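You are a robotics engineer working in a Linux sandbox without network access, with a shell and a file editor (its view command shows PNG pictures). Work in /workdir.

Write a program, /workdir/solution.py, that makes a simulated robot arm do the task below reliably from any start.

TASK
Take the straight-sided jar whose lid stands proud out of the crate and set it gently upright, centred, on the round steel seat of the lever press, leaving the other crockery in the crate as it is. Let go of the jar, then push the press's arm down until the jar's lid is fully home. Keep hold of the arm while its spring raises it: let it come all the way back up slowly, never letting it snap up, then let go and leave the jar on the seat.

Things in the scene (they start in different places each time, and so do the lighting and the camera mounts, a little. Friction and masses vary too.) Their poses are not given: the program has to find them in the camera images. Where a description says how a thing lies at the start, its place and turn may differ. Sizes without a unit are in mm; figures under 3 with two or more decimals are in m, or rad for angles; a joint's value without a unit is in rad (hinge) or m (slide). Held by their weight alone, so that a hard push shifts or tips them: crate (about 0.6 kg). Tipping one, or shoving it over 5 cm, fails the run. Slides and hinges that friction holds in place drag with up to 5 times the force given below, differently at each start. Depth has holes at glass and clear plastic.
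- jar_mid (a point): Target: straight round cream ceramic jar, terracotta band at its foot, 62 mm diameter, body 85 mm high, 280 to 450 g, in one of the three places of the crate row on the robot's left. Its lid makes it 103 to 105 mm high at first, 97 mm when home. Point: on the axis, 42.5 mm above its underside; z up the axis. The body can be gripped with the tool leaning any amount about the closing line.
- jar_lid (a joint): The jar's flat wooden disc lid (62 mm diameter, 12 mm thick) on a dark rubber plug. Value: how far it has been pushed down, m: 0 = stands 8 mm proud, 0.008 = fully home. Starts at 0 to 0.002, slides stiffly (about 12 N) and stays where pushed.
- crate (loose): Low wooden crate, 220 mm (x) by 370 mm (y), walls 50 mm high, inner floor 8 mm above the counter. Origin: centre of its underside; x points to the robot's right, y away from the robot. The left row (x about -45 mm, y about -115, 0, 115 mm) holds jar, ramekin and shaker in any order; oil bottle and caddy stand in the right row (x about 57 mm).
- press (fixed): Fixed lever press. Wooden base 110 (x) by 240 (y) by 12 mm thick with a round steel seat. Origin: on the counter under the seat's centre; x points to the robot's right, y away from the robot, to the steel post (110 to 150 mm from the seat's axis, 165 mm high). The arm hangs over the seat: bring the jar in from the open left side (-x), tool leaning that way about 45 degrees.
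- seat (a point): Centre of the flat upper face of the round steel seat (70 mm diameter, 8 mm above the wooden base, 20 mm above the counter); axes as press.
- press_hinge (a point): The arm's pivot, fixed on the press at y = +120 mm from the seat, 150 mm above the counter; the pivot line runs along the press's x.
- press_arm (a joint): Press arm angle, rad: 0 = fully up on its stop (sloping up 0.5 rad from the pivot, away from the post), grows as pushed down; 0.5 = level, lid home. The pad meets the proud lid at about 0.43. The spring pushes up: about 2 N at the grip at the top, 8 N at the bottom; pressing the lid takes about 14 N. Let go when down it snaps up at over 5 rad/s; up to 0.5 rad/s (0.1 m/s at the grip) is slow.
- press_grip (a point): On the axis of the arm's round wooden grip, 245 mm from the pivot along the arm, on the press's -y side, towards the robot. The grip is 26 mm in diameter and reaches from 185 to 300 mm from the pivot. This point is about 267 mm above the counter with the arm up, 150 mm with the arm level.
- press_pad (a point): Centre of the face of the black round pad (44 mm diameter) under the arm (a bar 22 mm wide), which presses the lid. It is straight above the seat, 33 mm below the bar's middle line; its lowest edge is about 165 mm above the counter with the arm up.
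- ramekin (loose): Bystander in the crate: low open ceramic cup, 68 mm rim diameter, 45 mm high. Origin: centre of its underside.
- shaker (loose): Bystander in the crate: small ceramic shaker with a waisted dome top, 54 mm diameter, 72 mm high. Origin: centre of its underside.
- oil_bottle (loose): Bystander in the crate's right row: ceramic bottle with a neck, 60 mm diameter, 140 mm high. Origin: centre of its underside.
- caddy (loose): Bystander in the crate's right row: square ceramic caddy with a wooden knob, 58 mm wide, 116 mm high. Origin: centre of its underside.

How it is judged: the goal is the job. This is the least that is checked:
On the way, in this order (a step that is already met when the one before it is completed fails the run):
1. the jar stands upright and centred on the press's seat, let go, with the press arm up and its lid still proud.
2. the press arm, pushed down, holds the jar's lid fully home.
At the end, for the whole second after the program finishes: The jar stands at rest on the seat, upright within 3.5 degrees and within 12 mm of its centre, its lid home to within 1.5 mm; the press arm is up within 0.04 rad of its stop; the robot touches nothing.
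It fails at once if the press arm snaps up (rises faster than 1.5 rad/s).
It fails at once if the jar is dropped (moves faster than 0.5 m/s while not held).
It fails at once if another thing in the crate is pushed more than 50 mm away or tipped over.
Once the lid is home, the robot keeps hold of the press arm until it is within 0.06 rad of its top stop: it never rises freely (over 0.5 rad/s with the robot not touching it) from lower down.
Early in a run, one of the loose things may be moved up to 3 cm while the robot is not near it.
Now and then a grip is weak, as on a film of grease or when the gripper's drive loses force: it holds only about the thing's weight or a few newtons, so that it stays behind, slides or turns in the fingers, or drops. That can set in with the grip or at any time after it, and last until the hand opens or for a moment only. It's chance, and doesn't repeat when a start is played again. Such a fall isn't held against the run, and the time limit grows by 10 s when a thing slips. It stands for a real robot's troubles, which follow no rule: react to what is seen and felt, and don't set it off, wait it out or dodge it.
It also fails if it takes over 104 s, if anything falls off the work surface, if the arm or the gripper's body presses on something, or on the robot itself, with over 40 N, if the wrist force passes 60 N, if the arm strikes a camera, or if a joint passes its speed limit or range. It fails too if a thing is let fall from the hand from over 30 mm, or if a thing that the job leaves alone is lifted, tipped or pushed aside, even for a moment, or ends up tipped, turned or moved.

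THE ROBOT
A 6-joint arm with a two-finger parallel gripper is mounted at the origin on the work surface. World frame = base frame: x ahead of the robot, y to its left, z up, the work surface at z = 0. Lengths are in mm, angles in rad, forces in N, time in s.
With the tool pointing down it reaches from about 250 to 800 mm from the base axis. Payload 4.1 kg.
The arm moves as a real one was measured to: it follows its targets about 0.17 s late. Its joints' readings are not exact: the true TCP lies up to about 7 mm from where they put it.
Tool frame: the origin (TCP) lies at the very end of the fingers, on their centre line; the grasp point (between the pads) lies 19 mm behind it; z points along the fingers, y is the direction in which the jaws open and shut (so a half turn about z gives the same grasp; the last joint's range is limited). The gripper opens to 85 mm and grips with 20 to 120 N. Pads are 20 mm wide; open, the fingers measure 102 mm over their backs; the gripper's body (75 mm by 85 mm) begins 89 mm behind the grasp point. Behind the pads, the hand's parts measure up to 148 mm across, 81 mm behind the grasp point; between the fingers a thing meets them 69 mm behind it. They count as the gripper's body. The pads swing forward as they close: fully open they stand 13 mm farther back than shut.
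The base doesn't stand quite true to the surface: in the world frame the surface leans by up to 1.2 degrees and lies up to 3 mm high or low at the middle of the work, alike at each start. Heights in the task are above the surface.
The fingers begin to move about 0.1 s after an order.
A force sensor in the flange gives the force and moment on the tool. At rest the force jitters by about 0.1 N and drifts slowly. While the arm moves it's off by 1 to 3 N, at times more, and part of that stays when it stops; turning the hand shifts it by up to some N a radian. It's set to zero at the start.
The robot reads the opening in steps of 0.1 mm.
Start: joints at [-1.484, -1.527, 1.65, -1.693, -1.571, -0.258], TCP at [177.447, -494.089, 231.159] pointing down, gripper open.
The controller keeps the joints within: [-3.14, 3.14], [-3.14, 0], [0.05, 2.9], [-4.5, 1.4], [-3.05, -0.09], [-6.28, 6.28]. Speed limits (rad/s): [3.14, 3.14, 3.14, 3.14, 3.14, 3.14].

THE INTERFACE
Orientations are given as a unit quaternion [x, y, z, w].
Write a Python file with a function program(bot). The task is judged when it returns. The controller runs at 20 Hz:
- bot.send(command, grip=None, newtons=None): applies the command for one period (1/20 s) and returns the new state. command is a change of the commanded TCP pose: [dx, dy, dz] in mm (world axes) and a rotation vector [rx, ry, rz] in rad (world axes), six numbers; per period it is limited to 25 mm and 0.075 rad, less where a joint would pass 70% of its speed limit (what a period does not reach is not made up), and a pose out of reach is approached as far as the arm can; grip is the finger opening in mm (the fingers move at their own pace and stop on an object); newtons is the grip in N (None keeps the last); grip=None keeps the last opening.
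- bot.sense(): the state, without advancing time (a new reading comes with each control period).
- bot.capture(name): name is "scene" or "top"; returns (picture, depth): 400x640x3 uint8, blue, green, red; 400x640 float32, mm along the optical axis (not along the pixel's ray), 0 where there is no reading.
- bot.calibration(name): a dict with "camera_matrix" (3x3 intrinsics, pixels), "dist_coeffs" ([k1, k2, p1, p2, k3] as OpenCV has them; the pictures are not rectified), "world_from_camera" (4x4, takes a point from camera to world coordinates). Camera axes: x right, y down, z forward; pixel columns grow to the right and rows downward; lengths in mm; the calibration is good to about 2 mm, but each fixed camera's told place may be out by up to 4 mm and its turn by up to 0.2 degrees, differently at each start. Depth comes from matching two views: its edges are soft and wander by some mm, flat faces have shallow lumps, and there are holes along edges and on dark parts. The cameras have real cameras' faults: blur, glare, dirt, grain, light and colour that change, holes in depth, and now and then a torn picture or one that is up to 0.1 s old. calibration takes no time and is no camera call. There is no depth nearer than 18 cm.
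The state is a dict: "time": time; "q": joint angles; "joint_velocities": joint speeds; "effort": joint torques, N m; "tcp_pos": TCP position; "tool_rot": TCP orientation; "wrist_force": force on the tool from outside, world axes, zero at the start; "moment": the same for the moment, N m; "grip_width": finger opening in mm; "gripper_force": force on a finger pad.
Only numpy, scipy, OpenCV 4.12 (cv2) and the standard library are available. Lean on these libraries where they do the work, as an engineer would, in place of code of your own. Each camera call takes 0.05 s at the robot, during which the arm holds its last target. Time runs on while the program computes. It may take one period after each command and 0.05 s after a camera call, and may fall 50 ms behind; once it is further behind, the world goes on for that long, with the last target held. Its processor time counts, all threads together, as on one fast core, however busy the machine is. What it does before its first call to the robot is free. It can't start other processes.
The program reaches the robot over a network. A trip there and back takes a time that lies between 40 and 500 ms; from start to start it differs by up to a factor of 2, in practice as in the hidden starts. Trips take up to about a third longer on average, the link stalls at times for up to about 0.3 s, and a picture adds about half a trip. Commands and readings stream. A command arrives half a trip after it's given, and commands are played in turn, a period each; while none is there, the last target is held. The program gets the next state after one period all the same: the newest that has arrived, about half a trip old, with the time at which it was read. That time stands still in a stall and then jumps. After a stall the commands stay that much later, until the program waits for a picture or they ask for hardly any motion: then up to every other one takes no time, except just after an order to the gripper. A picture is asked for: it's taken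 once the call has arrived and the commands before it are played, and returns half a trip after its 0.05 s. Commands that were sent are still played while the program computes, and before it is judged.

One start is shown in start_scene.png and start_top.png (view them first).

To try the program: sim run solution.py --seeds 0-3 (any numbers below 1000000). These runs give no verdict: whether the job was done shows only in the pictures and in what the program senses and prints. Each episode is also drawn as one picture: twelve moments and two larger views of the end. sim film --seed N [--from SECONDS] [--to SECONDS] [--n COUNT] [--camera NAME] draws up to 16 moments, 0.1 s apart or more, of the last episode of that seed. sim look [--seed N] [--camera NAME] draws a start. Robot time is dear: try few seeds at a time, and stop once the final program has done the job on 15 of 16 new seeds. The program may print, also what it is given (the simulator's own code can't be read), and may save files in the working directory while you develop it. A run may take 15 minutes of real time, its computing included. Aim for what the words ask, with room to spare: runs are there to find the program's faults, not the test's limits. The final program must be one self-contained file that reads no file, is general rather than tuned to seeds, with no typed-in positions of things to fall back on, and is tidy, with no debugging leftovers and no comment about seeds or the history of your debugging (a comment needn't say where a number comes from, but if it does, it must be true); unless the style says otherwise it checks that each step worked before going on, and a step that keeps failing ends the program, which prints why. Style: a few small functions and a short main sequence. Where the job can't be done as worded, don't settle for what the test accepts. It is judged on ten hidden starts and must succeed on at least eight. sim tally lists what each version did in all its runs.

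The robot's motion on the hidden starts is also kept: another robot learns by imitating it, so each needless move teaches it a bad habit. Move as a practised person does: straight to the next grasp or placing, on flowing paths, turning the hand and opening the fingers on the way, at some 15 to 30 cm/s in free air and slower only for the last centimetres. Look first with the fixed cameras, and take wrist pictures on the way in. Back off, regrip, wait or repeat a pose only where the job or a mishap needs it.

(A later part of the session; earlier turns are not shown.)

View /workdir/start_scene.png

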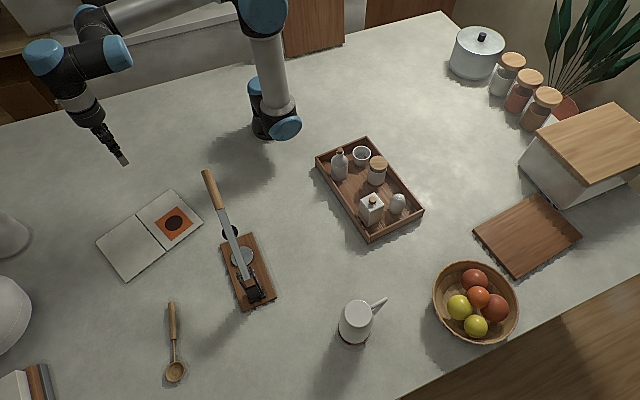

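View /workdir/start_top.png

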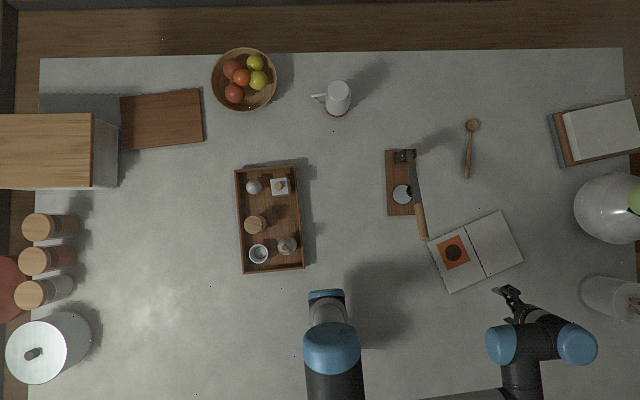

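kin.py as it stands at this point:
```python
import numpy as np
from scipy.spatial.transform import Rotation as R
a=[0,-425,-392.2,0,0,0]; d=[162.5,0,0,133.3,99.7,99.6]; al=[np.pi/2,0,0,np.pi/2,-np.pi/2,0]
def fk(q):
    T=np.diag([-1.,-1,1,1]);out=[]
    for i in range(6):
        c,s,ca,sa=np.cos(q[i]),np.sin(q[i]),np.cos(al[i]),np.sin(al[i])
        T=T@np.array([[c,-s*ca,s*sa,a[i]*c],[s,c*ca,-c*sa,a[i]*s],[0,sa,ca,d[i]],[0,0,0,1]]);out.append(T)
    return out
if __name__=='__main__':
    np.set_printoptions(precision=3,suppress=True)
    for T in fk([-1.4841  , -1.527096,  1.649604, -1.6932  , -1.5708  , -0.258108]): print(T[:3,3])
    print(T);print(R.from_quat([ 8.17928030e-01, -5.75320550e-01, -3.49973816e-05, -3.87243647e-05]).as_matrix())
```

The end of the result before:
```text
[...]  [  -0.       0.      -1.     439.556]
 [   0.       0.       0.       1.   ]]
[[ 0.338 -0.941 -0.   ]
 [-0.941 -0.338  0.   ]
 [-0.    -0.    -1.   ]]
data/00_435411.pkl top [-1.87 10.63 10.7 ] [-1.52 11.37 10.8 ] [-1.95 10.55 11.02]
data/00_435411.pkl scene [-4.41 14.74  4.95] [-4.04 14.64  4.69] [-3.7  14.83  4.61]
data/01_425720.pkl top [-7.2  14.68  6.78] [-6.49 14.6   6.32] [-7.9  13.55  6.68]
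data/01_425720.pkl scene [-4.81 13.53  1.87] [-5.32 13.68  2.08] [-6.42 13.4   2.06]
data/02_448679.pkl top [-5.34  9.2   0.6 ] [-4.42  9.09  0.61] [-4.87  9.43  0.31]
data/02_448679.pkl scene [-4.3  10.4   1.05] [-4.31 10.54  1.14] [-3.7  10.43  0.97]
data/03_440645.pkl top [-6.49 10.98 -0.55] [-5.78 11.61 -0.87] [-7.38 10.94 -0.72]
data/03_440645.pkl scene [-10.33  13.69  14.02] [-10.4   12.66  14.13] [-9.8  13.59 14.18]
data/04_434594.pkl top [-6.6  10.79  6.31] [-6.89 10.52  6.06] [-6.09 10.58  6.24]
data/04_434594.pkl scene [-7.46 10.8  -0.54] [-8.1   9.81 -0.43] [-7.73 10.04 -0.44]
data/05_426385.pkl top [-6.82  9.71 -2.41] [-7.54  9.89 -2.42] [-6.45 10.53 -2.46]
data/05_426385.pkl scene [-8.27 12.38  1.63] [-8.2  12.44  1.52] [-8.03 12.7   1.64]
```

```bash
cd /workdir; cat > per.py <<'E'
import cv2
import numpy as np
from scipy import ndimage, optimize
from scipy.spatial.transform import Rotation

UP = np.array([0.0, 0.0, 1.0])
WORK_MIDDLE = np.array([500.0, 0.0])
REACH = 850.0
JAR_RADIUS, JAR_HEIGHT, LID_THICKNESS = 31.0, 104.0, 12.0
CRATE_FLOOR, SEAT_HEIGHT = 8.0, 20.0
HINGE = np.array([0.0, 120.0, 150.0])
ARM_SLOPE = 0.5

def unit(v):
    return v / np.linalg.norm(v, axis=-1, keepdims=True)

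class View:
    """One picture of a fixed camera, with the world point and the height over the counter of each pixel."""

    def __init__(self, bot, name):
        cal = bot.calibration(name)
        self.matrix, self.dist = np.array(cal["camera_matrix"]), np.array(cal["dist_coeffs"])
        pose = np.array(cal["world_from_camera"])
        self.turn, self.eye = pose[:3, :3], pose[:3, 3]
        picture, depth = bot.capture(name)
        self.picture=picture
        blue, green, red = cv2.split(np.log(cv2.GaussianBlur(picture.astype(np.float32), (0, 0), 0.6) + 12))
        self.colour = np.dstack([red - blue, 0.5 * green])
        pixels = np.mgrid[:400, :640][::-1].reshape(2, -1).T.astype(np.float32)
        rays = cv2.undistortPoints(pixels[:, None], self.matrix, self.dist).reshape(400, 640, 2)
        self.points = np.dstack([rays * depth[..., None], depth]) @ self.turn.T + self.eye
        self.valid = depth > 0
        self.in_reach = self.valid & (np.hypot(self.points[..., 0], self.points[..., 1]) < REACH)
        near = self.points[::4, ::4][(self.in_reach & (abs(self.points[..., 2]) < 40))[::4, ::4]]
        rows, keep = np.c_[near[:, :2] - WORK_MIDDLE, np.ones(len(near))], slice(None)
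        for tolerance in (15, 8, 5, 5):
            plane = np.linalg.lstsq(rows[keep], near[keep, 2], rcond=None)[0]
            keep = abs(rows @ plane - near[:, 2]) < tolerance
        self.slope = plane[:2]
        self.points = self.eye + (self.points - self.eye) * self.eye[2] / (self.eye[2] - plane[2])
        self.height = self.points[..., 2] - self.counter(self.points[..., :2])
        self.wood = self.colour[..., 0] - np.median(self.colour[::4,::4, 0][(self.in_reach & (abs(self.height) < 6))[::4,::4]]) > 0.25

    def counter(self, xy):
        return (xy - WORK_MIDDLE) @ self.slope

    def project(self, points):
        return cv2.projectPoints((points - self.eye) @ self.turn, np.zeros(3), np.zeros(3), self.matrix, self.dist)[0][:, 0]

    def contrast(self, points, normals):
        """How strongly the colour changes across an outline."""
        pixels = self.project(np.vstack([points - 3 * normals, points + 3 * normals]))
        inner, outer = np.split(np.stack([ndimage.map_coordinates(self.colour[..., k], pixels.T[::-1], order=1) for k in (0, 1)], 1), 2)
        return np.tanh(np.linalg.norm(inner - outer, axis=1) / 0.5).mean()

    def blobs(self, mask):
        count, labels = cv2.connectedComponents(mask.astype(np.uint8))
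        return [self.points[labels == k] for k in range(1, count) if np.count_nonzero(labels == k) > 40]

def disc_outline(eye, top, radius, thickness):
    angles = np.linspace(0, 2 * np.pi, 48, endpoint=False)
    normals = np.c_[np.cos(angles), np.sin(angles), 0 * angles]
    points = top + radius * normals
    points[:, 2] -= thickness * (((eye - points) * normals).sum(1) > 0)
    return points, normals

def press_outline(eye, base=(-80,160)):
    seat = disc_outline(eye, SEAT_HEIGHT * UP, 35, 8)
    along = np.array([0, -np.cos(ARM_SLOPE), np.sin(ARM_SLOPE)])
    across = unit(np.cross(along, eye - HINGE))
    parts = [seat]
    for side in (-1, 1):
        grip = HINGE + np.linspace(192, 292, 12)[:, None] * along + 13 * side * across
        parts.append((grip, np.tile(side * across, (12, 1))))
        edge = np.array([[55 * side, y, 0 if eye[0] * side > 55 else 12] for y in np.linspace(-60, 100, 12)])
        parts.append((edge, np.tile([side, 0, 0], (12, 1))))
    return [np.vstack(p) for p in zip(*parts)]

def best_fit(score, guess, step):
    simplex = np.vstack([np.zeros(len(guess)), np.eye(len(guess))])
    fit = optimize.minimize(lambda k: -score(guess + k * step), simplex[0], method="Nelder-Mead",
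                            options={"initial_simplex": simplex, "xatol": 0.05, "fatol": 1.0})
    return guess + fit.x * step, -fit.fun

def press_frame(view, x, y, yaw):
    normal = unit(np.r_[-view.slope, 1])
    return np.array([x, y, view.counter(np.array([x, y]))]), Rotation.align_vectors([normal], [UP])[0] * Rotation.from_rotvec(yaw * UP)

def find_press(view):
    for grip in view.blobs(view.in_reach & view.wood & (abs(view.height - 275) < 45)):
        centre, size, _ = cv2.minAreaRect(grip[:, :2].astype(np.float32))
        if 70 < max(size) < 130 and min(size) < 40:
            break
    else:
        return None
    centre=np.array(centre)
    arm = view.points[view.valid & (view.height > 150)]
    arm = arm[(np.linalg.norm(arm[:, :2] - centre, axis=1) < 230)]
    line = cv2.fitLine(grip[:,:2].astype(np.float32), cv2.DIST_L2, 0, 0.01, 0.01).ravel()[:2]
    arm = arm[abs((arm[:,:2]-centre)@[-line[1],line[0]])<35]
    vx,vy,px,py = cv2.fitLine(arm[:,:2].astype(np.float32), cv2.DIST_HUBER, 0, 0.01, 0.01).ravel()
    away = np.array([vx,vy])*np.sign((arm[:,:2].mean(0)-centre)@[vx,vy])
    guess = np.r_[centre + away * (242.5 * np.cos(ARM_SLOPE) - HINGE[1]), np.arctan2(-away[0], away[1])]
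    def score(pose):
        origin, turn = press_frame(view, *pose)
        points, normals = press_outline(turn.inv().apply(view.eye - origin))
        return view.contrast(origin + turn.apply(points), turn.apply(normals))
    return guess, *best_fit(score, guess, np.array([3, 3, 0.02]))

def find_lid(view, height):
    for lid in view.blobs(view.in_reach & view.wood & (abs(view.height - height) < 16)):
        centre, size, _ = cv2.minAreaRect(lid[:, :2].astype(np.float32))
        if 45 < min(size) and max(size) < 80: break
    else: return None
    def score(xy):
        return view.contrast(*disc_outline(view.eye, np.r_[xy, view.counter(xy) + height], JAR_RADIUS, LID_THICKNESS))
    return np.array(centre), np.median(lid[:,2]-view.counter(lid[:,:2])),*best_fit(score, np.array(centre), 3)
E
cat > t1.py <<'E'
from per import *
import pickle,glob,time
np.set_printoptions(precision=2,suppress=True,linewidth=200)
class B:
    def __init__(s,d,i):s.d,s.i=d,i
    def calibration(s,n):return s.d[n+'_cal']
    def capture(s,n):return s.d[n][s.i]
tiles=[]
for f in sorted(glob.glob('data/*.pkl')):
    d=pickle.load(open(f,'rb'));row=[]
    for cam in('top','scene'):
      for i in range(2):
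        t=time.process_time();v=View(B(d,i),cam);t1=time.process_time();p=find_press(v);l=find_lid(v,112)
        print(f[5:7],cam,p and (p[0],p[1],round(p[2],2)),l and (l[0],round(l[1]),l[2],round(l[3],2)),'%.2f %.2f'%(t1-t,time.process_time()-t1))
      big=cv2.resize(v.picture,None,fx=4,fy=4,interpolation=cv2.INTER_CUBIC)
      o,tn=press_frame(v,*p[1]);pts=o+tn.apply(press_outline(tn.inv().apply(v.eye-o))[0])
      lp=disc_outline(v.eye,np.r_[l[2],v.counter(l[2])+112],31,12)[0]
      for P,h in((pts,60),(lp,60)):
        u=(v.project(P)+.5)*4-.5
        for a in u: cv2.circle(big,tuple(np.round(a).astype(int)),1,(0,255,0),-1)
        c=u.mean(0).astype(int);row.append(big[c[1]-200:c[1]+200,c[0]-130:c[0]+130])
    tiles.append(np.hstack(row))
cv2.imwrite('o.png',np.hstack([np.vstack(tiles[:3]),np.vstack(tiles[3:6])]))
E
python3 t1.py
```

View /workdir/o.png

```text
00 top (array([ 560.3 , -201.13,   -1.62]), array([ 558.47, -196.57,   -1.63]), np.float64(0.63)) (array([501.29, 209.51]), 108, array([503.56, 211.82]), np.float64(0.65)) 0.06 0.03
00 top (array([ 560.2 , -199.09,   -1.61]), array([ 558.86, -196.58,   -1.63]), np.float64(0.62)) (array([502.99, 209.76]), 107, array([503.38, 211.72]), np.float64(0.66)) 0.05 0.03
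00 scene None (array([495.94, 215.  ]), 110, array([496.35, 216.34]), np.float64(0.62)) 0.04 0.01
00 scene None (array([496.94, 213.09]), 109, array([496.16, 216.46]), np.float64(0.63)) 0.04 0.01
Traceback (most recent call last):
  File "/workdir/t1.py", line 16, in <module>
    o,tn=press_frame(v,*p[1]);pts=o+tn.apply(press_outline(tn.inv().apply(v.eye-o))[0])
                        ~^^^
TypeError: 'NoneType' object is not subscriptable
```

```text
The path /workdir/o.png does not exist. Please provide a valid path.
```

```bash
cd /workdir; cat > t2.py <<'E'
from per import *
import pickle,glob
class B:
    def __init__(s,d,i):s.d,s.i=d,i
    def calibration(s,n):return s.d[n+'_cal']
    def capture(s,n):return s.d[n][s.i]
T=[]
for f in sorted(glob.glob('data/*.pkl')):
    d=pickle.load(open(f,'rb'));row=[]
    im=np.zeros((300,450,3),np.uint8)
    for cam,c in(('top',1),('scene',2)):
        v=View(B(d,0),cam)
        for m,val in ((v.height>60,90),(v.wood&((abs(v.height-275)<45)|(abs(v.height-112)<16)),255)):
            P=v.points[v.in_reach&m]; i=(299-(P[:,0])/3).astype(int);j=(225-P[:,1]/3).astype(int);k=(i>=0)&(i<300)&(j>=0)&(j<450)
            im[i[k],j[k],c]=val
    T.append(cv2.resize(im,None,fx=2,fy=2,interpolation=0))
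cv2.imwrite('o.png',np.hstack([np.vstack(T[:3]),np.vstack(T[3:6])]))
E
python3 t2.py
```

View /workdir/o.png

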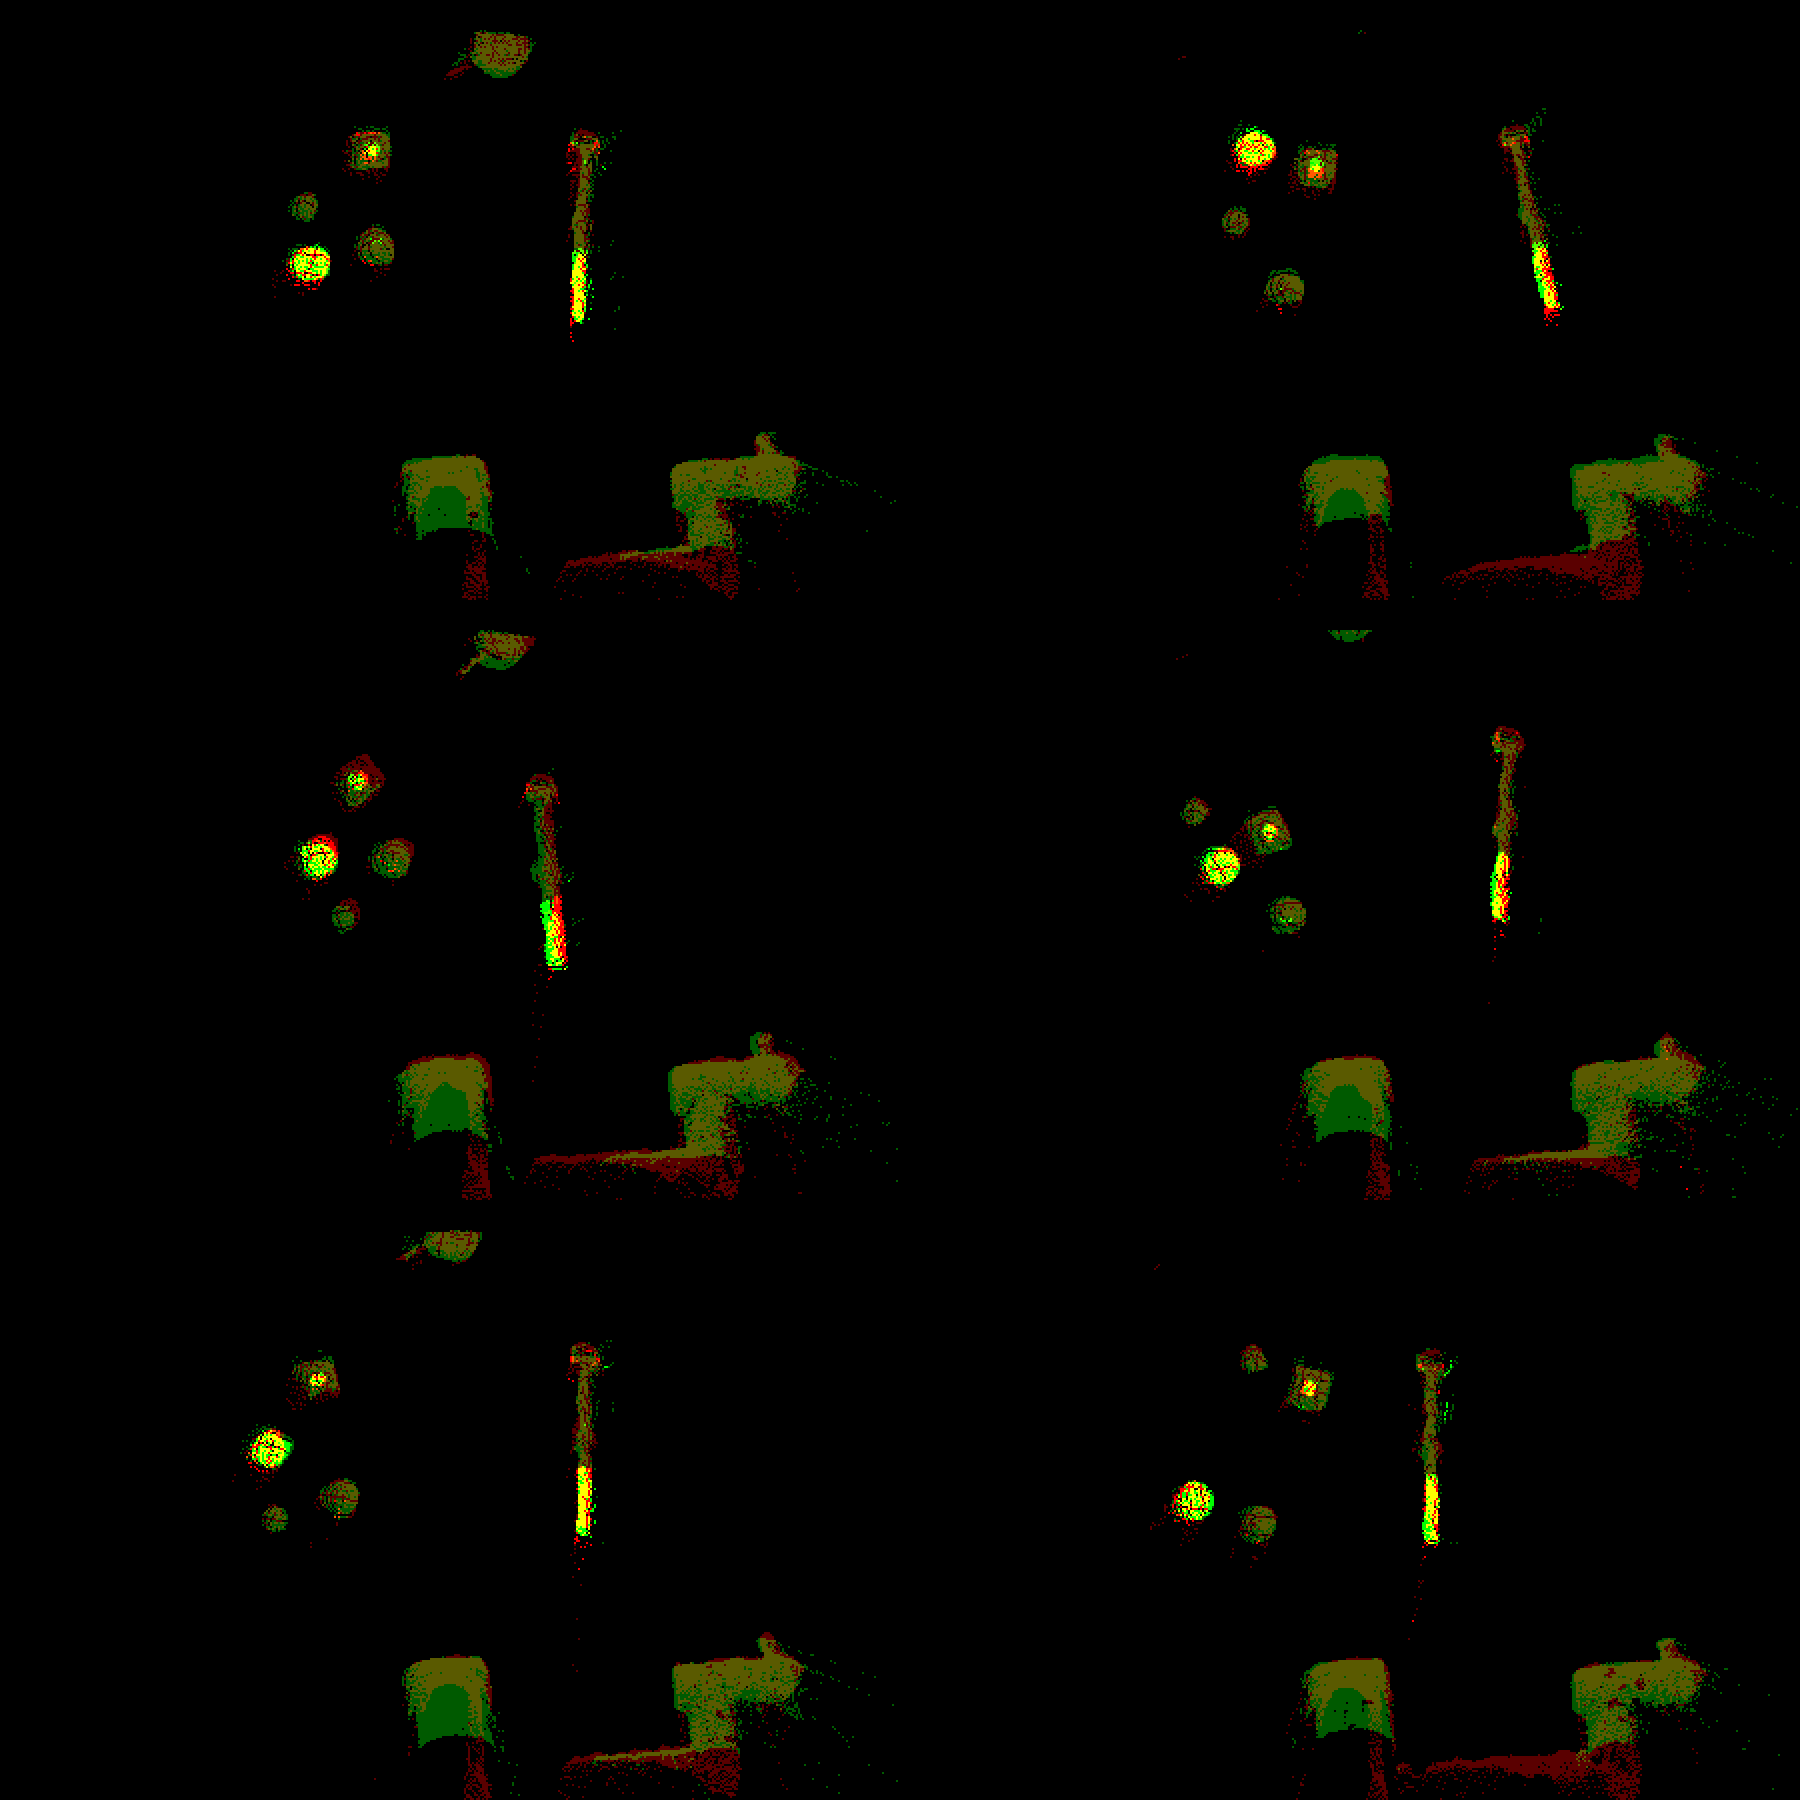

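```bash
cd /workdir; cat > solution.py <<'E'
"""Set the jar on the lever press, press its lid home and let the press arm back up slowly.

Places are in mm in the counter's frame: the world frame, tilted so that the counter is z = 0.
A hand pose is [x, y, z, heading, lean, roll]: the grasp point, the bearing that the fingers point
to, their angle from straight down, and the turn about them (0 = the jaws close level).
"""
import cv2
import numpy as np
from scipy import ndimage, optimize
from scipy.spatial import cKDTree
from scipy.spatial.transform import Rotation

PERIOD = 0.05
UP = np.array([0.0, 0.0, 1.0])
WORK_MIDDLE = np.array([500.0, 0.0, 0.0])
REACH = 850.0

JAR_RADIUS, JAR_HEIGHT, LID_THICKNESS = 31.0, 104.0, 12.0
SEAT_HEIGHT = 20.0
HINGE = np.array([0.0, 120.0, 150.0])
ARM_SLOPE = 0.5

OPEN = 85.0
TCP_AHEAD = 19.0
LEAN = np.pi / 4
BELOW_LID = 44.0
LEVER = 265.0
FAST, SLOW, TURN_SPEED = 280.0, 90.0, 1.1

# Balls [x, y, z, radius] round the open hand, in tool axes from the grasp point.
HAND = np.array([[0, side * y, z, r] for side in (-1, 1) for y, z, r in
                 ((42, -2, 10), (42, -16, 10), (45, -30, 12), (50, -45, 15), (55, -62, 17), (56, -81, 18))]
                + [[0, 0, z, 44] for z in (-115, -150, -190)] + [[0, 0, z, 58] for z in (-240, -290)], float)


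class Failure(Exception):
    """A step did not work and there is no way on."""


def unit(v):
    return v / np.linalg.norm(v)


# ---------------------------------------------------------------- seeing

class Camera:
    """A fixed camera and its latest picture."""

    def __init__(self, bot, name):
        self.bot, self.name = bot, name
        told = bot.calibration(name)
        self.matrix, self.distortion = np.array(told["camera_matrix"]), np.array(told["dist_coeffs"])
        pose = np.array(told["world_from_camera"])
        self.axes, self.eye = pose[:3, :3], pose[:3, 3]
        pixels = np.mgrid[:400, :640][::-1].reshape(2, -1).T.astype(np.float32)
        rays = cv2.undistortPoints(pixels[:, None], self.matrix, self.distortion)[:, 0]
        self.rays = np.c_[rays, np.ones(len(rays))]

    def look(self):
        """Take a picture; keep its colours, its points within reach, and which of these are wood."""
        picture, depth = self.bot.capture(self.name)
        blue, green, red = cv2.split(np.log(cv2.GaussianBlur(picture.astype(np.float32), (0, 0), 0.6) + 12))
        self.colours = (red - blue, 0.5 * green)
        step = cv2.dilate(depth, None) - cv2.erode(np.where(depth > 0, depth, np.inf), None)
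        offsets = (self.rays * depth.reshape(-1, 1)) @ self.axes.T
        keep = ((depth > 0) & (step < 40)).ravel() & (np.hypot(*(offsets + self.eye)[:, :2].T) < REACH)
        offsets, warmth = offsets[keep], self.colours[0].ravel()[keep]
        counter = abs(offsets[:, 2] + self.eye[2]) < 25
        self.points = self.eye - offsets * self.eye[2] / np.median(offsets[counter, 2])
        self.wood = self.points[warmth > np.median(warmth[counter]) + 0.25]

    def contrast(self, points, normals):
        """How strongly, from 0 to 1, the colour changes across an outline."""
        local = (np.vstack([points - 3 * normals, points + 3 * normals]) - self.eye) @ self.axes
        pixels = cv2.projectPoints(local, np.zeros(3), np.zeros(3), self.matrix, self.distortion)[0][:, 0]
        samples = np.array([ndimage.map_coordinates(c, pixels.T[::-1], order=1) for c in self.colours])
        inner, outer = np.split(samples, 2, axis=1)
        return np.tanh(2 * np.linalg.norm(inner - outer, axis=0)).mean()


def look(cameras):
    for camera in cameras:
        camera.look()


def level(cameras):
    """Find the counter's tilt and move the cameras and their points into the counter's frame."""
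    points = np.vstack([c.points[::10] for c in cameras])
    rows, flat = np.c_[points[:, :2], np.ones(len(points))], abs(points[:, 2]) < 25
    for tolerance in (12, 8, 5, 5):
        plane = np.linalg.lstsq(rows[flat], points[flat, 2], rcond=None)[0]
        flat = abs(rows @ plane - points[:, 2]) < tolerance
    tilt = Rotation.align_vectors([[-plane[0], -plane[1], 1]], [UP])[0]
    for c in cameras:
        c.axes = tilt.inv().as_matrix() @ c.axes
        c.eye, c.points, c.wood = (WORK_MIDDLE + tilt.inv().apply(p - WORK_MIDDLE) for p in (c.eye, c.points, c.wood))
    return tilt


def wood_patch(cameras, low, high, radius):
    """The points of the densest patch of wood between two heights, or None."""
    points = np.vstack([c.wood for c in cameras])
    points = points[(points[:, 2] > low) & (points[:, 2] < high)]
    if len(points) < 60:
        return None
    patch = max(cKDTree(points).query_ball_point(points[::3], radius), key=len)
    return points[patch] if len(patch) >= 60 else None


def best_fit(score, guess, steps):
    simplex = np.vstack([np.zeros(len(guess)), np.eye(len(guess))])
    fit = optimize.minimize(lambda k: -score(guess + k * steps), simplex[0], method="Nelder-Mead",
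                            options={"initial_simplex": simplex, "xatol": 0.05})
    return guess + fit.x * steps, -fit.fun


def disc_outline(eye, top, radius, thickness):
    """Points and outward normals of a level disc's outline as seen from eye."""
    angles = np.linspace(0, 2 * np.pi, 48, endpoint=False)
    normals = np.c_[np.cos(angles), np.sin(angles), 0 * angles]
    points = top + radius * normals
    points[:, 2] -= thickness * (((eye - points) * normals).sum(axis=1) > 0)
    return points, normals


def along_arm(angle):
    return np.array([0, -np.cos(ARM_SLOPE - angle), np.sin(ARM_SLOPE - angle)])


def press_contrast(camera, press):
    """How well the seat, the grip's sides and the base's sides show for a press at [x, y, heading]."""
    origin, turn = np.r_[press[:2], 0], Rotation.from_rotvec(press[2] * UP).as_matrix()
    eye = (camera.eye - origin) @ turn
    across = unit(np.cross(along_arm(0), eye - HINGE))
    parts = [disc_outline(eye, SEAT_HEIGHT * UP, 35, 8)]
    for side in (-1, 1):
        grip = HINGE + np.outer(np.linspace(192, 292, 12), along_arm(0)) + 13 * side * across
        base = [[55 * side, y, 0 if eye[0] * side > 55 else 12] for y in np.linspace(-60, 100, 12)]
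        parts += [(grip, [side * across] * 12), (base, [[side, 0, 0]] * 12)]
    points, normals = (np.vstack(part) @ turn.T for part in zip(*parts))
    return camera.contrast(origin + points, normals)


def find_press(cameras):
    """The press's [x, y, heading], or None. Shifts the cameras so that they agree on the seat."""
    grip = wood_patch(cameras, 230, 320, 65)
    if grip is None:
        return None
    middle = grip.mean(axis=0)
    points = np.vstack([c.points for c in cameras])
    points = points[(points[:, 2] > 140) & (np.linalg.norm(points - middle, axis=1) < 230)]
    drop = (middle[2] - points[:, 2]) - np.tan(ARM_SLOPE) * np.linalg.norm((points - middle)[:, :2], axis=1)
    bar = points[(abs(drop) < 20) & (points[:, 2] < 220)]
    if len(bar) < 30:
        return None
    away = unit(np.median(bar[:, :2], axis=0) - middle[:2])
    guess = np.r_[middle[:2] + away * (242 * np.cos(ARM_SLOPE) - HINGE[1]), np.arctan2(-away[0], away[1])]
    fits, scores = zip(*(best_fit(lambda p: press_contrast(c, p), guess, [4, 4, 0.02]) for c in cameras))
    press = np.mean(fits, axis=0)
    print("press", guess, fits, scores)
    if min(scores) < 0.35 or np.any(np.ptp(fits, axis=0) > [18, 18, 0.05]):
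        return None
    for camera, fit in zip(cameras, fits):
        camera.eye[:2] += (press - fit)[:2]
    return press


def find_lid(cameras, low, high):
    """The middle of the top of the jar's lid, sought between two heights, or None."""
    patch = wood_patch(cameras, low, high, 36)
    if patch is None:
        return None
    guess = np.r_[patch[:, :2].mean(axis=0), np.median(patch[:, 2]) + 2]
    lid, score = best_fit(lambda top: np.mean([c.contrast(*disc_outline(c.eye, top, JAR_RADIUS, LID_THICKNESS))
                                               for c in cameras]), guess, 3)
    print("lid", len(patch), guess, lid, score)
    return lid if score > 0.35 else None


def see(cameras, find, what):
    """Look until find gives an answer."""
    for _ in range(4):
        look(cameras)
        found = find()
        if found is not None:
            return found
    raise Failure(f"cannot find {what}")


# ---------------------------------------------------------------- moving

def orientation(pose):
    return Rotation.from_euler("ZYZ", pose[..., 3:] * [1, -1, 1] + [0, np.pi, 0])


def shifted(pose, offset):
    return pose + np.r_[offset, 0, 0, 0]


def backed(pose, distance):
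    """The pose drawn back along the fingers."""
    return shifted(pose, -distance * orientation(pose).apply(UP))


def at_press(press, place, lean, roll=0.0):
    """A hand pose from a place in the press's frame, heading along the press's x."""
    return np.r_[Rotation.from_rotvec(press[2] * UP).apply(place) + [*press[:2], 0], press[2], lean, roll]


def on_grip(press, angle):
    """The hand level, from the right, with one finger over the arm's grip and one under it."""
    return at_press(press, HINGE + LEVER * along_arm(angle), -np.pi / 2, ARM_SLOPE - angle - np.pi / 2)


class Hand:
    """The robot, commanded by hand poses."""

    def __init__(self, bot, tilt):
        self.bot, self.tilt, self.state = bot, tilt, bot.sense()
        self.tcp, self.turn = np.array(self.state["tcp_pos"]), Rotation.from_quat(self.state["tool_rot"])
        jaws = self.turn.apply([0, 1, 0])
        self.pose = np.r_[self.place, np.arctan(-jaws[0] / jaws[1]) % -np.pi, 0, 0]
        self.flip = Rotation.from_rotvec(np.pi * UP * (orientation(self.pose).apply([0, 1, 0]) @ jaws < 0))

    @property
    def place(self):
        """Where the grasp point was last read to be."""
        point = self.state["tcp_pos"] - TCP_AHEAD * Rotation.from_quat(self.state["tool_rot"]).apply(UP)
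        return WORK_MIDDLE + self.tilt.inv().apply(point - WORK_MIDDLE)

    @property
    def force(self):
        return np.array(self.state["wrist_force"])

    def step(self, pose, grip=None, newtons=None):
        turn = self.tilt * orientation(pose) * self.flip
        tcp = WORK_MIDDLE + self.tilt.apply(pose[:3] - WORK_MIDDLE) + TCP_AHEAD * turn.apply(UP)
        self.state = self.bot.send(np.r_[tcp - self.tcp, (turn * self.turn.inv()).as_rotvec()], grip, newtons)
        self.pose, self.tcp, self.turn = pose, tcp, turn

    def move(self, *legs, stop=lambda: False):
        """Flow through legs of (pose, speed), rounding the corners. False if stop cut the move short."""
        poses = np.array([self.pose] + [pose for pose, _ in legs])
        change = np.diff(poses, axis=0)
        seconds = np.maximum(np.linalg.norm(change[:, :3], axis=1) / [speed for _, speed in legs],
                             np.linalg.norm(change[:, 3:], axis=1) / TURN_SPEED)
        knots = np.r_[0, np.cumsum(seconds + 1e-6)]
        times = np.arange(-4 * PERIOD, knots[-1] + 5 * PERIOD, PERIOD)
        path = np.column_stack([np.interp(times, knots, column) for column in poses.T])
        for pose in ndimage.gaussian_filter1d(path, 2.2, axis=0, mode="nearest", radius=4)[1:]:
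            self.step(pose)
            if stop():
                return False
        return True

    def settle(self):
        """Wait until the arm has caught up with its commands."""
        for _ in range(20):
            if np.linalg.norm(self.place - self.pose[:3]) < 1.5:
                return
            self.step(self.pose)

    def grip(self, opening, newtons=None):
        """Move the fingers until they rest; returns the opening."""
        ordered, widths = self.state["time"], []
        for _ in range(50):
            self.step(self.pose, opening, newtons)
            widths.append((self.state["time"], self.state["grip_width"]))
            earlier = [width for time, width in widths if time < widths[-1][0] - 0.09]
            moved = abs(widths[-1][1] - widths[0][1]) > 2 or widths[-1][0] > ordered + 1.0
            if moved and earlier and abs(widths[-1][1] - earlier[-1]) < 0.3:
                break
        return self.state["grip_width"]


# ---------------------------------------------------------------- keeping clear

def hand_balls(poses):
    """Centres of the hand's balls, for each pose."""
    return poses[:, None, :3] + np.einsum("pij,bj->pbi", orientation(poses).as_matrix(), HAND[:, :3])


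def obstacles(cameras, hand, lid):
    """A search tree of what stands on the counter, without the jar and the hand."""
    points = np.vstack([c.points for c in cameras])
    points = points[(points[:, 2] > 25) & (points[:, 2] < 160)]
    points = points[np.linalg.norm((points - lid)[:, :2], axis=1) > JAR_RADIUS + 13]
    gaps = np.linalg.norm(points[:, None] - hand_balls(hand.pose[None]), axis=2) - HAND[:, 3]
    points = points[gaps.min(axis=1) > 20]
    return cKDTree(points[cKDTree(points).query(points, 6)[0][:, -1] < 8])


def clearance(tree, poses):
    """The gap between the hand and the obstacles, for each pose."""
    return (tree.query(hand_balls(poses), distance_upper_bound=100)[0] - HAND[:, 3]).min(axis=1)


def plan_grasp(tree, lid, heading):
    """The grasp on the jar, as near to the given heading as leaves room for the fingers."""
    def merit(grasp):
        room = clearance(tree, np.array([backed(grasp, d) for d in (0, 20, 40, 70)])).min()
        return min(room, 20) - 8 * abs(grasp[3] - heading)
    return max((np.r_[lid - BELOW_LID * UP, heading + turn, LEAN, 0] for turn in np.linspace(-0.9, 0.9, 19)), key=merit)


def plan_carry(tree, grasp, gate):
    """Legs that lift the jar, pass over what stands on the way and sink to the gate."""
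    line = np.linspace(grasp, gate, 21)
    near = [tree.data[i, 2] for i in tree.query_ball_point(line[:, :3], 400)]
    gaps = np.linalg.norm(tree.data[None, :, :2] - line[:, None, :2], axis=2)
    tops = np.where(gaps < JAR_RADIUS + 30, tree.data[:, 2], 0).max(axis=1)
    before = np.linalg.norm((line - gate)[:, :2], axis=1) > 40
    cruise = max(tops[before].max(), 50) + 35 + JAR_HEIGHT - BELOW_LID
    last = line[np.flatnonzero(before & (tops > 0.6 * tops[before].max())).max(initial=0)]
    return [(shifted(grasp, 15 * UP), SLOW), (np.r_[grasp[:2], cruise, grasp[3:]], 200),
            (np.r_[last[:2], cruise, last[3:]], FAST), (gate, 200)]


# ---------------------------------------------------------------- the job

def program(bot):
    cameras = [Camera(bot, "top"), Camera(bot, "scene")]
    look(cameras)
    hand = Hand(bot, level(cameras))
    press = find_press(cameras)
    lid = find_lid(cameras, 95, 130)
    grasp = plan_grasp(obstacles(cameras, hand, lid), lid, press[2])
    ready = backed(grasp, 120)
    over = hand.pose + (ready - hand.pose) * np.array([[0.2], [0.55]])
    over[:, 2] = 380
    hand.move((over[0], FAST), (over[1], FAST), (ready, FAST))
    look(cameras)
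    lid = find_lid(cameras, 95, 130)
    tree = obstacles(cameras, hand, lid)
    grasp = plan_grasp(tree, lid, press[2])
    print("grasp", grasp, clearance(tree, grasp[None]))
    hand.move((backed(grasp, 65), 200), (grasp, SLOW))
    hand.settle()
    print("width", hand.grip(0, 50))
    gate = at_press(press, [-75, 0, SEAT_HEIGHT + JAR_HEIGHT - BELOW_LID + 20], LEAN)
    hand.move(*plan_carry(tree, grasp, gate))
    hand.settle()
    look(cameras)
    lid = find_lid(cameras, 128, 165)
    print("in hand", lid - gate[:3])
    seat = shifted(gate, np.r_[press[:2], SEAT_HEIGHT + JAR_HEIGHT] - lid)
    hand.move((shifted(seat, 16 * UP), SLOW), (shifted(seat, 6 * UP), 40))
    hand.settle()
    rest = hand.force
    hand.move((shifted(seat, -10 * UP), 8), stop=lambda: hand.force[2] - rest[2] > 3)
    print("touch", hand.place - seat[:3], hand.pose - seat)
    hand.grip(OPEN)
    hand.move((backed(hand.pose, 50), 120), (at_press(press, [-85, 0, 170], LEAN), FAST),
              (at_press(press, [-65, 0, 300], 0.25, -0.1), FAST),
              (at_press(press, [50, -30, 325], -0.8, -0.6), FAST),
              (backed(on_grip(press, 0.03), 65), FAST), (on_grip(press, 0.03), 120))
    look(cameras)
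    print("seated", find_lid(cameras, 108, 140) - np.r_[press[:2], 124])
    hand.settle()
    print("width", hand.grip(0, 40))
    rest = hand.force
    hand.move(*[(on_grip(press, a), 80) for a in np.linspace(0.05, 0.38, 12)], stop=lambda: np.linalg.norm(hand.force - rest) > 30)
    for angle in np.arange(0.38, 0.6, 0.0012):
        hand.step(on_grip(press, angle))
        if np.linalg.norm(hand.force - rest) > 38:
            break
    print("angle", angle)
    hand.move(*[(on_grip(press, a), 65) for a in np.linspace(angle, 0.04, 12)])
    hand.grip(OPEN)
    hand.move((backed(hand.pose, 70), 150))
    hand.settle()
E
cat > wrap.py <<'E'

import pickle as _p, os as _o, traceback as _tb
_inner = program
class _Log:
    def __init__(s, bot): s.b=bot; s.rows=[]; s.pics=[]; s.cal={}
    def send(s,c,grip=None,newtons=None):
        r=s.b.send(c,grip,newtons); s.rows.append((np.array(c),grip,newtons,r)); return r
    def sense(s): return s.b.sense()
    def calibration(s,n): s.cal[n]=s.b.calibration(n); return s.cal[n]
    def capture(s,n):
        r=s.b.capture(n); s.pics.append((n,len(s.rows),r)); return r
def program(bot):
    np.set_printoptions(precision=2,suppress=True,linewidth=200)
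    L=_Log(bot); s0=bot.sense()
    try: _inner(L)
    finally:
        name='logs/%d_%d.pkl'%(len(_o.listdir('logs')),abs(L.cal['top']['world_from_camera'][0][3])*1000)
        _p.dump(dict(rows=L.rows,pics=L.pics,cal=L.cal,s0=s0),open(name,'wb')); print(name)
E
mkdir -p logs
cat > fake.py <<'E'
# offline kinematic check with recorded pictures
import numpy as np,pickle,glob,sys,time
from scipy.spatial.transform import Rotation as R
from kin import fk
import solution as S
np.set_printoptions(precision=2,suppress=True,linewidth=200)
def tcp(q):
    Ts=fk(q);T=Ts[-1];M=T[:3,:3];return T[:3,3]+208.4*M[:,2],np.c_[-M[:,1],M[:,0],M[:,2]],Ts
def ik(q,p,M):
    for _ in range(6):
        pp,MM,Ts=tcp(q);F=[np.eye(4)]+Ts[:-1]
        J=np.array([np.r_[np.cross(T[:3,2],pp-T[:3,3]),T[:3,2]] for T in F]).T
        q=q+np.linalg.solve(J,np.r_[p-pp,R.from_matrix(M@MM.T).as_rotvec()])
    return q
class B:
    def __init__(s,d):s.d=d;s.q=d['s']['q'];s.p,s.M,_=tcp(s.q);s.t=0;s.Q=[s.q];s.w=85
    def calibration(s,n):return s.d[n+'_cal']
    def capture(s,n):return s.d[n][0]
    def sense(s):return dict(time=s.t,q=s.q,tcp_pos=s.p,tool_rot=R.from_matrix(s.M).as_quat(),wrist_force=np.zeros(3),grip_width=s.w,gripper_force=0)
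    def send(s,c,grip=None,newtons=None):
        assert np.linalg.norm(c[:3])<25 and np.linalg.norm(c[3:])<.075,c
        s.p=s.p+c[:3];s.M=R.from_rotvec(c[3:]).as_matrix()@s.M;s.q=ik(s.q,s.p,s.M);s.Q.append(s.q);s.t+=.05
        if grip is not None:s.w=max(grip,62)
        return s.sense()
if __name__=='__main__':
  fl=S.find_lid
  for f in sorted(glob.glob('data/*.pkl')):
    b=B(pickle.load(open(f,'rb')))
    def fake(c,lo,hi):
        if lo==95:return fl(c,lo,hi)
        return b.p-19*b.M[:,2]+[0,0,44]
    S.find_lid=fake
    S.program(b);Q=np.array(b.Q);print(f,b.t,Q.min(0),Q.max(0),abs(np.diff(Q,axis=0)).max(0)*20,'\n')
E
python3 fake.py
```

```text
press [ 559.91 -194.6    -1.62] (array([ 558.41, -196.5 ,   -1.63]), array([ 551.  , -192.48,   -1.63])) (np.float64(0.6329600811004639), np.float64(0.6809158325195312))
lid 445 [500.96 210.15 110.17] [499.67 215.06 112.74] 0.6347171068191528
lid 454 [501.1  209.81 110.91] [499.64 215.19 112.55] 0.6346426606178284
grasp [499.64 215.19  68.55  -1.03   0.79   0.  ] [20.86]
width 62
in hand [ 0.17 -1.19 42.46]
touch [  0.   0. -10.] [  0.   0. -10.   0.   0.   0.]
seated [-115.6     3.91  187.85]
width 62
angle 0.5995999999999961
data/00_435411.pkl 34.80000000000016 [-1.48 -2.15  0.96 -2.54 -2.35 -1.68] [ 0.67 -0.79  1.98 -0.25 -1.    1.9 ] [1.28 0.71 0.74 1.09 1.11 1.29] 

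press [ 488.65 -146.7    -1.5 ] (array([ 484.68, -142.25,   -1.48]), array([ 486.04, -147.83,   -1.48])) (np.float64(0.574213981628418), np.float64(0.6587757468223572))
lid 398 [511.22 195.35 110.99] [510.03 199.41 109.74] 0.5140171647071838
lid 402 [511.02 195.58 111.34] [510.07 199.41 109.79] 0.5140271186828613
grasp [510.07 199.41  65.79  -1.48   0.79   0.  ] [29.87]
width 62
in hand [ 0.34 -1.35 43.11]
touch [  0.   0. -10.] [  0.   0. -10.  -0.   0.   0.]
seated [-114.89  -13.88  188.33]
width 62
angle 0.5995999999999961
data/01_425720.pkl 34.60000000000017 [-1.48 -2.07  1.14 -2.75 -2.34 -1.67] [ 0.59 -0.86  2.21 -0.32 -1.15  2.22] [1.19 0.73 0.82 1.09 1.13 1.23] 

press [ 538.04 -199.1    -1.58] (array([ 533.88, -201.18,   -1.59]), array([ 531.74, -198.92,   -1.59])) (np.float64(0.5801312923431396), np.float64(0.6275870203971863))
lid 392 [522.98 270.53 109.88] [520.67 274.03 108.59] 0.6258836984634399
lid 397 [522.83 270.54 110.17] [520.73 273.96 108.7 ] 0.6258679032325745
grasp [520.73 273.96  64.7   -1.59   0.79   0.  ] [28.89]
width 62
in hand [ 0.29 -0.9  42.76]
touch [  0.   0. -10.] [  0.   0. -10.   0.   0.   0.]
seated [-115.47   -0.3   188.44]
width 62
angle 0.5995999999999961
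data/02_448679.pkl 35.10000000000014 [-1.48 -2.07  0.96 -2.65 -2.35 -1.67] [ 0.64 -0.78  2.03 -0.25 -1.06  2.4 ] [1.18 0.78 0.88 1.11 1.12 1.26] 

press [ 566.29 -269.19   -1.35] (array([ 571.35, -270.59,   -1.37]), array([ 559.84, -271.64,   -1.36])) (np.float64(0.6459532380104065), np.float64(0.6807921528816223))
lid 511 [672.48 144.02 110.61] [672.9  145.72 109.52] 0.5624180436134338
lid 516 [672.98 143.86 111.24] [673.22 145.41 110.51] 0.5621045827865601
grasp [673.22 145.41  66.51  -1.37   0.79   0.  ] [23.76]
width 62
in hand [ 0.55 -1.16 41.38]
touch [  0.  -0. -10.] [  0.   0. -10.   0.   0.   0.]
seated [-112.36  -26.63  186.79]
width 62
angle 0.5995999999999961
data/03_440645.pkl 34.80000000000016 [  -1.48  -22.26 -114.08  -18.89   -7.52 -371.25] [ 68.09 200.75  60.56 544.    52.33   5.55] [1255.27 2579.98 1816.54 6124.52  648.5  6037.23] 

press [ 555.97 -228.54   -1.64] (array([ 554.6 , -227.59,   -1.64]), array([ 552.71, -229.24,   -1.63])) (np.float64(0.5722336769104004), np.float64(0.6964004635810852))
lid 403 [497.43 193.61 111.08] [496.87 195.63 112.61] 0.6085283160209656
lid 405 [497.42 193.28 111.96] [496.85 195.62 112.53] 0.6085301041603088
grasp [496.85 195.62  68.53  -1.24   0.79   0.  ] [19.83]
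width 62
in hand [ 0.52 -1.04 42.08]
touch [  0.  -0. -10.] [  0.   0. -10.   0.   0.   0.]
seated [-114.61    4.68  188.01]
width 62
angle 0.5995999999999961
data/04_434594.pkl 34.700000000000166 [-1.48 -2.11  0.84 -2.6  -2.35 -1.67] [ 0.62 -0.72  1.94 -0.2  -1.02  2.09] [1.24 0.72 0.8  1.14 1.11 1.26] 

press [ 525.29 -119.09   -1.57] (array([ 522.14, -119.74,   -1.59]), array([ 519.02, -118.25,   -1.58])) (np.float64(0.5876868367195129), np.float64(0.6286352276802063))
lid 387 [445.67 233.71 110.18] [445.16 237.22 111.63] 0.5606799721717834
lid 395 [445.32 233.59 110.84] [445.14 237.24 111.56] 0.5606862902641296
grasp [445.14 237.24  67.56  -1.58   0.79   0.  ] [26.92]
width 62
in hand [ 0.46 -1.08 43.42]
touch [  0.  -0. -10.] [  0.   0. -10.   0.   0.   0.]
seated [-115.     -1.28  189.17]
width 62
angle 0.5995999999999961
data/05_426385.pkl 34.65000000000017 [-1.48 -2.13  1.21 -2.48 -2.35 -1.67] [ 0.66 -0.91  2.04 -0.37 -1.02  2.41] [1.31 0.76 0.68 1.   1.1  1.4 ]
```

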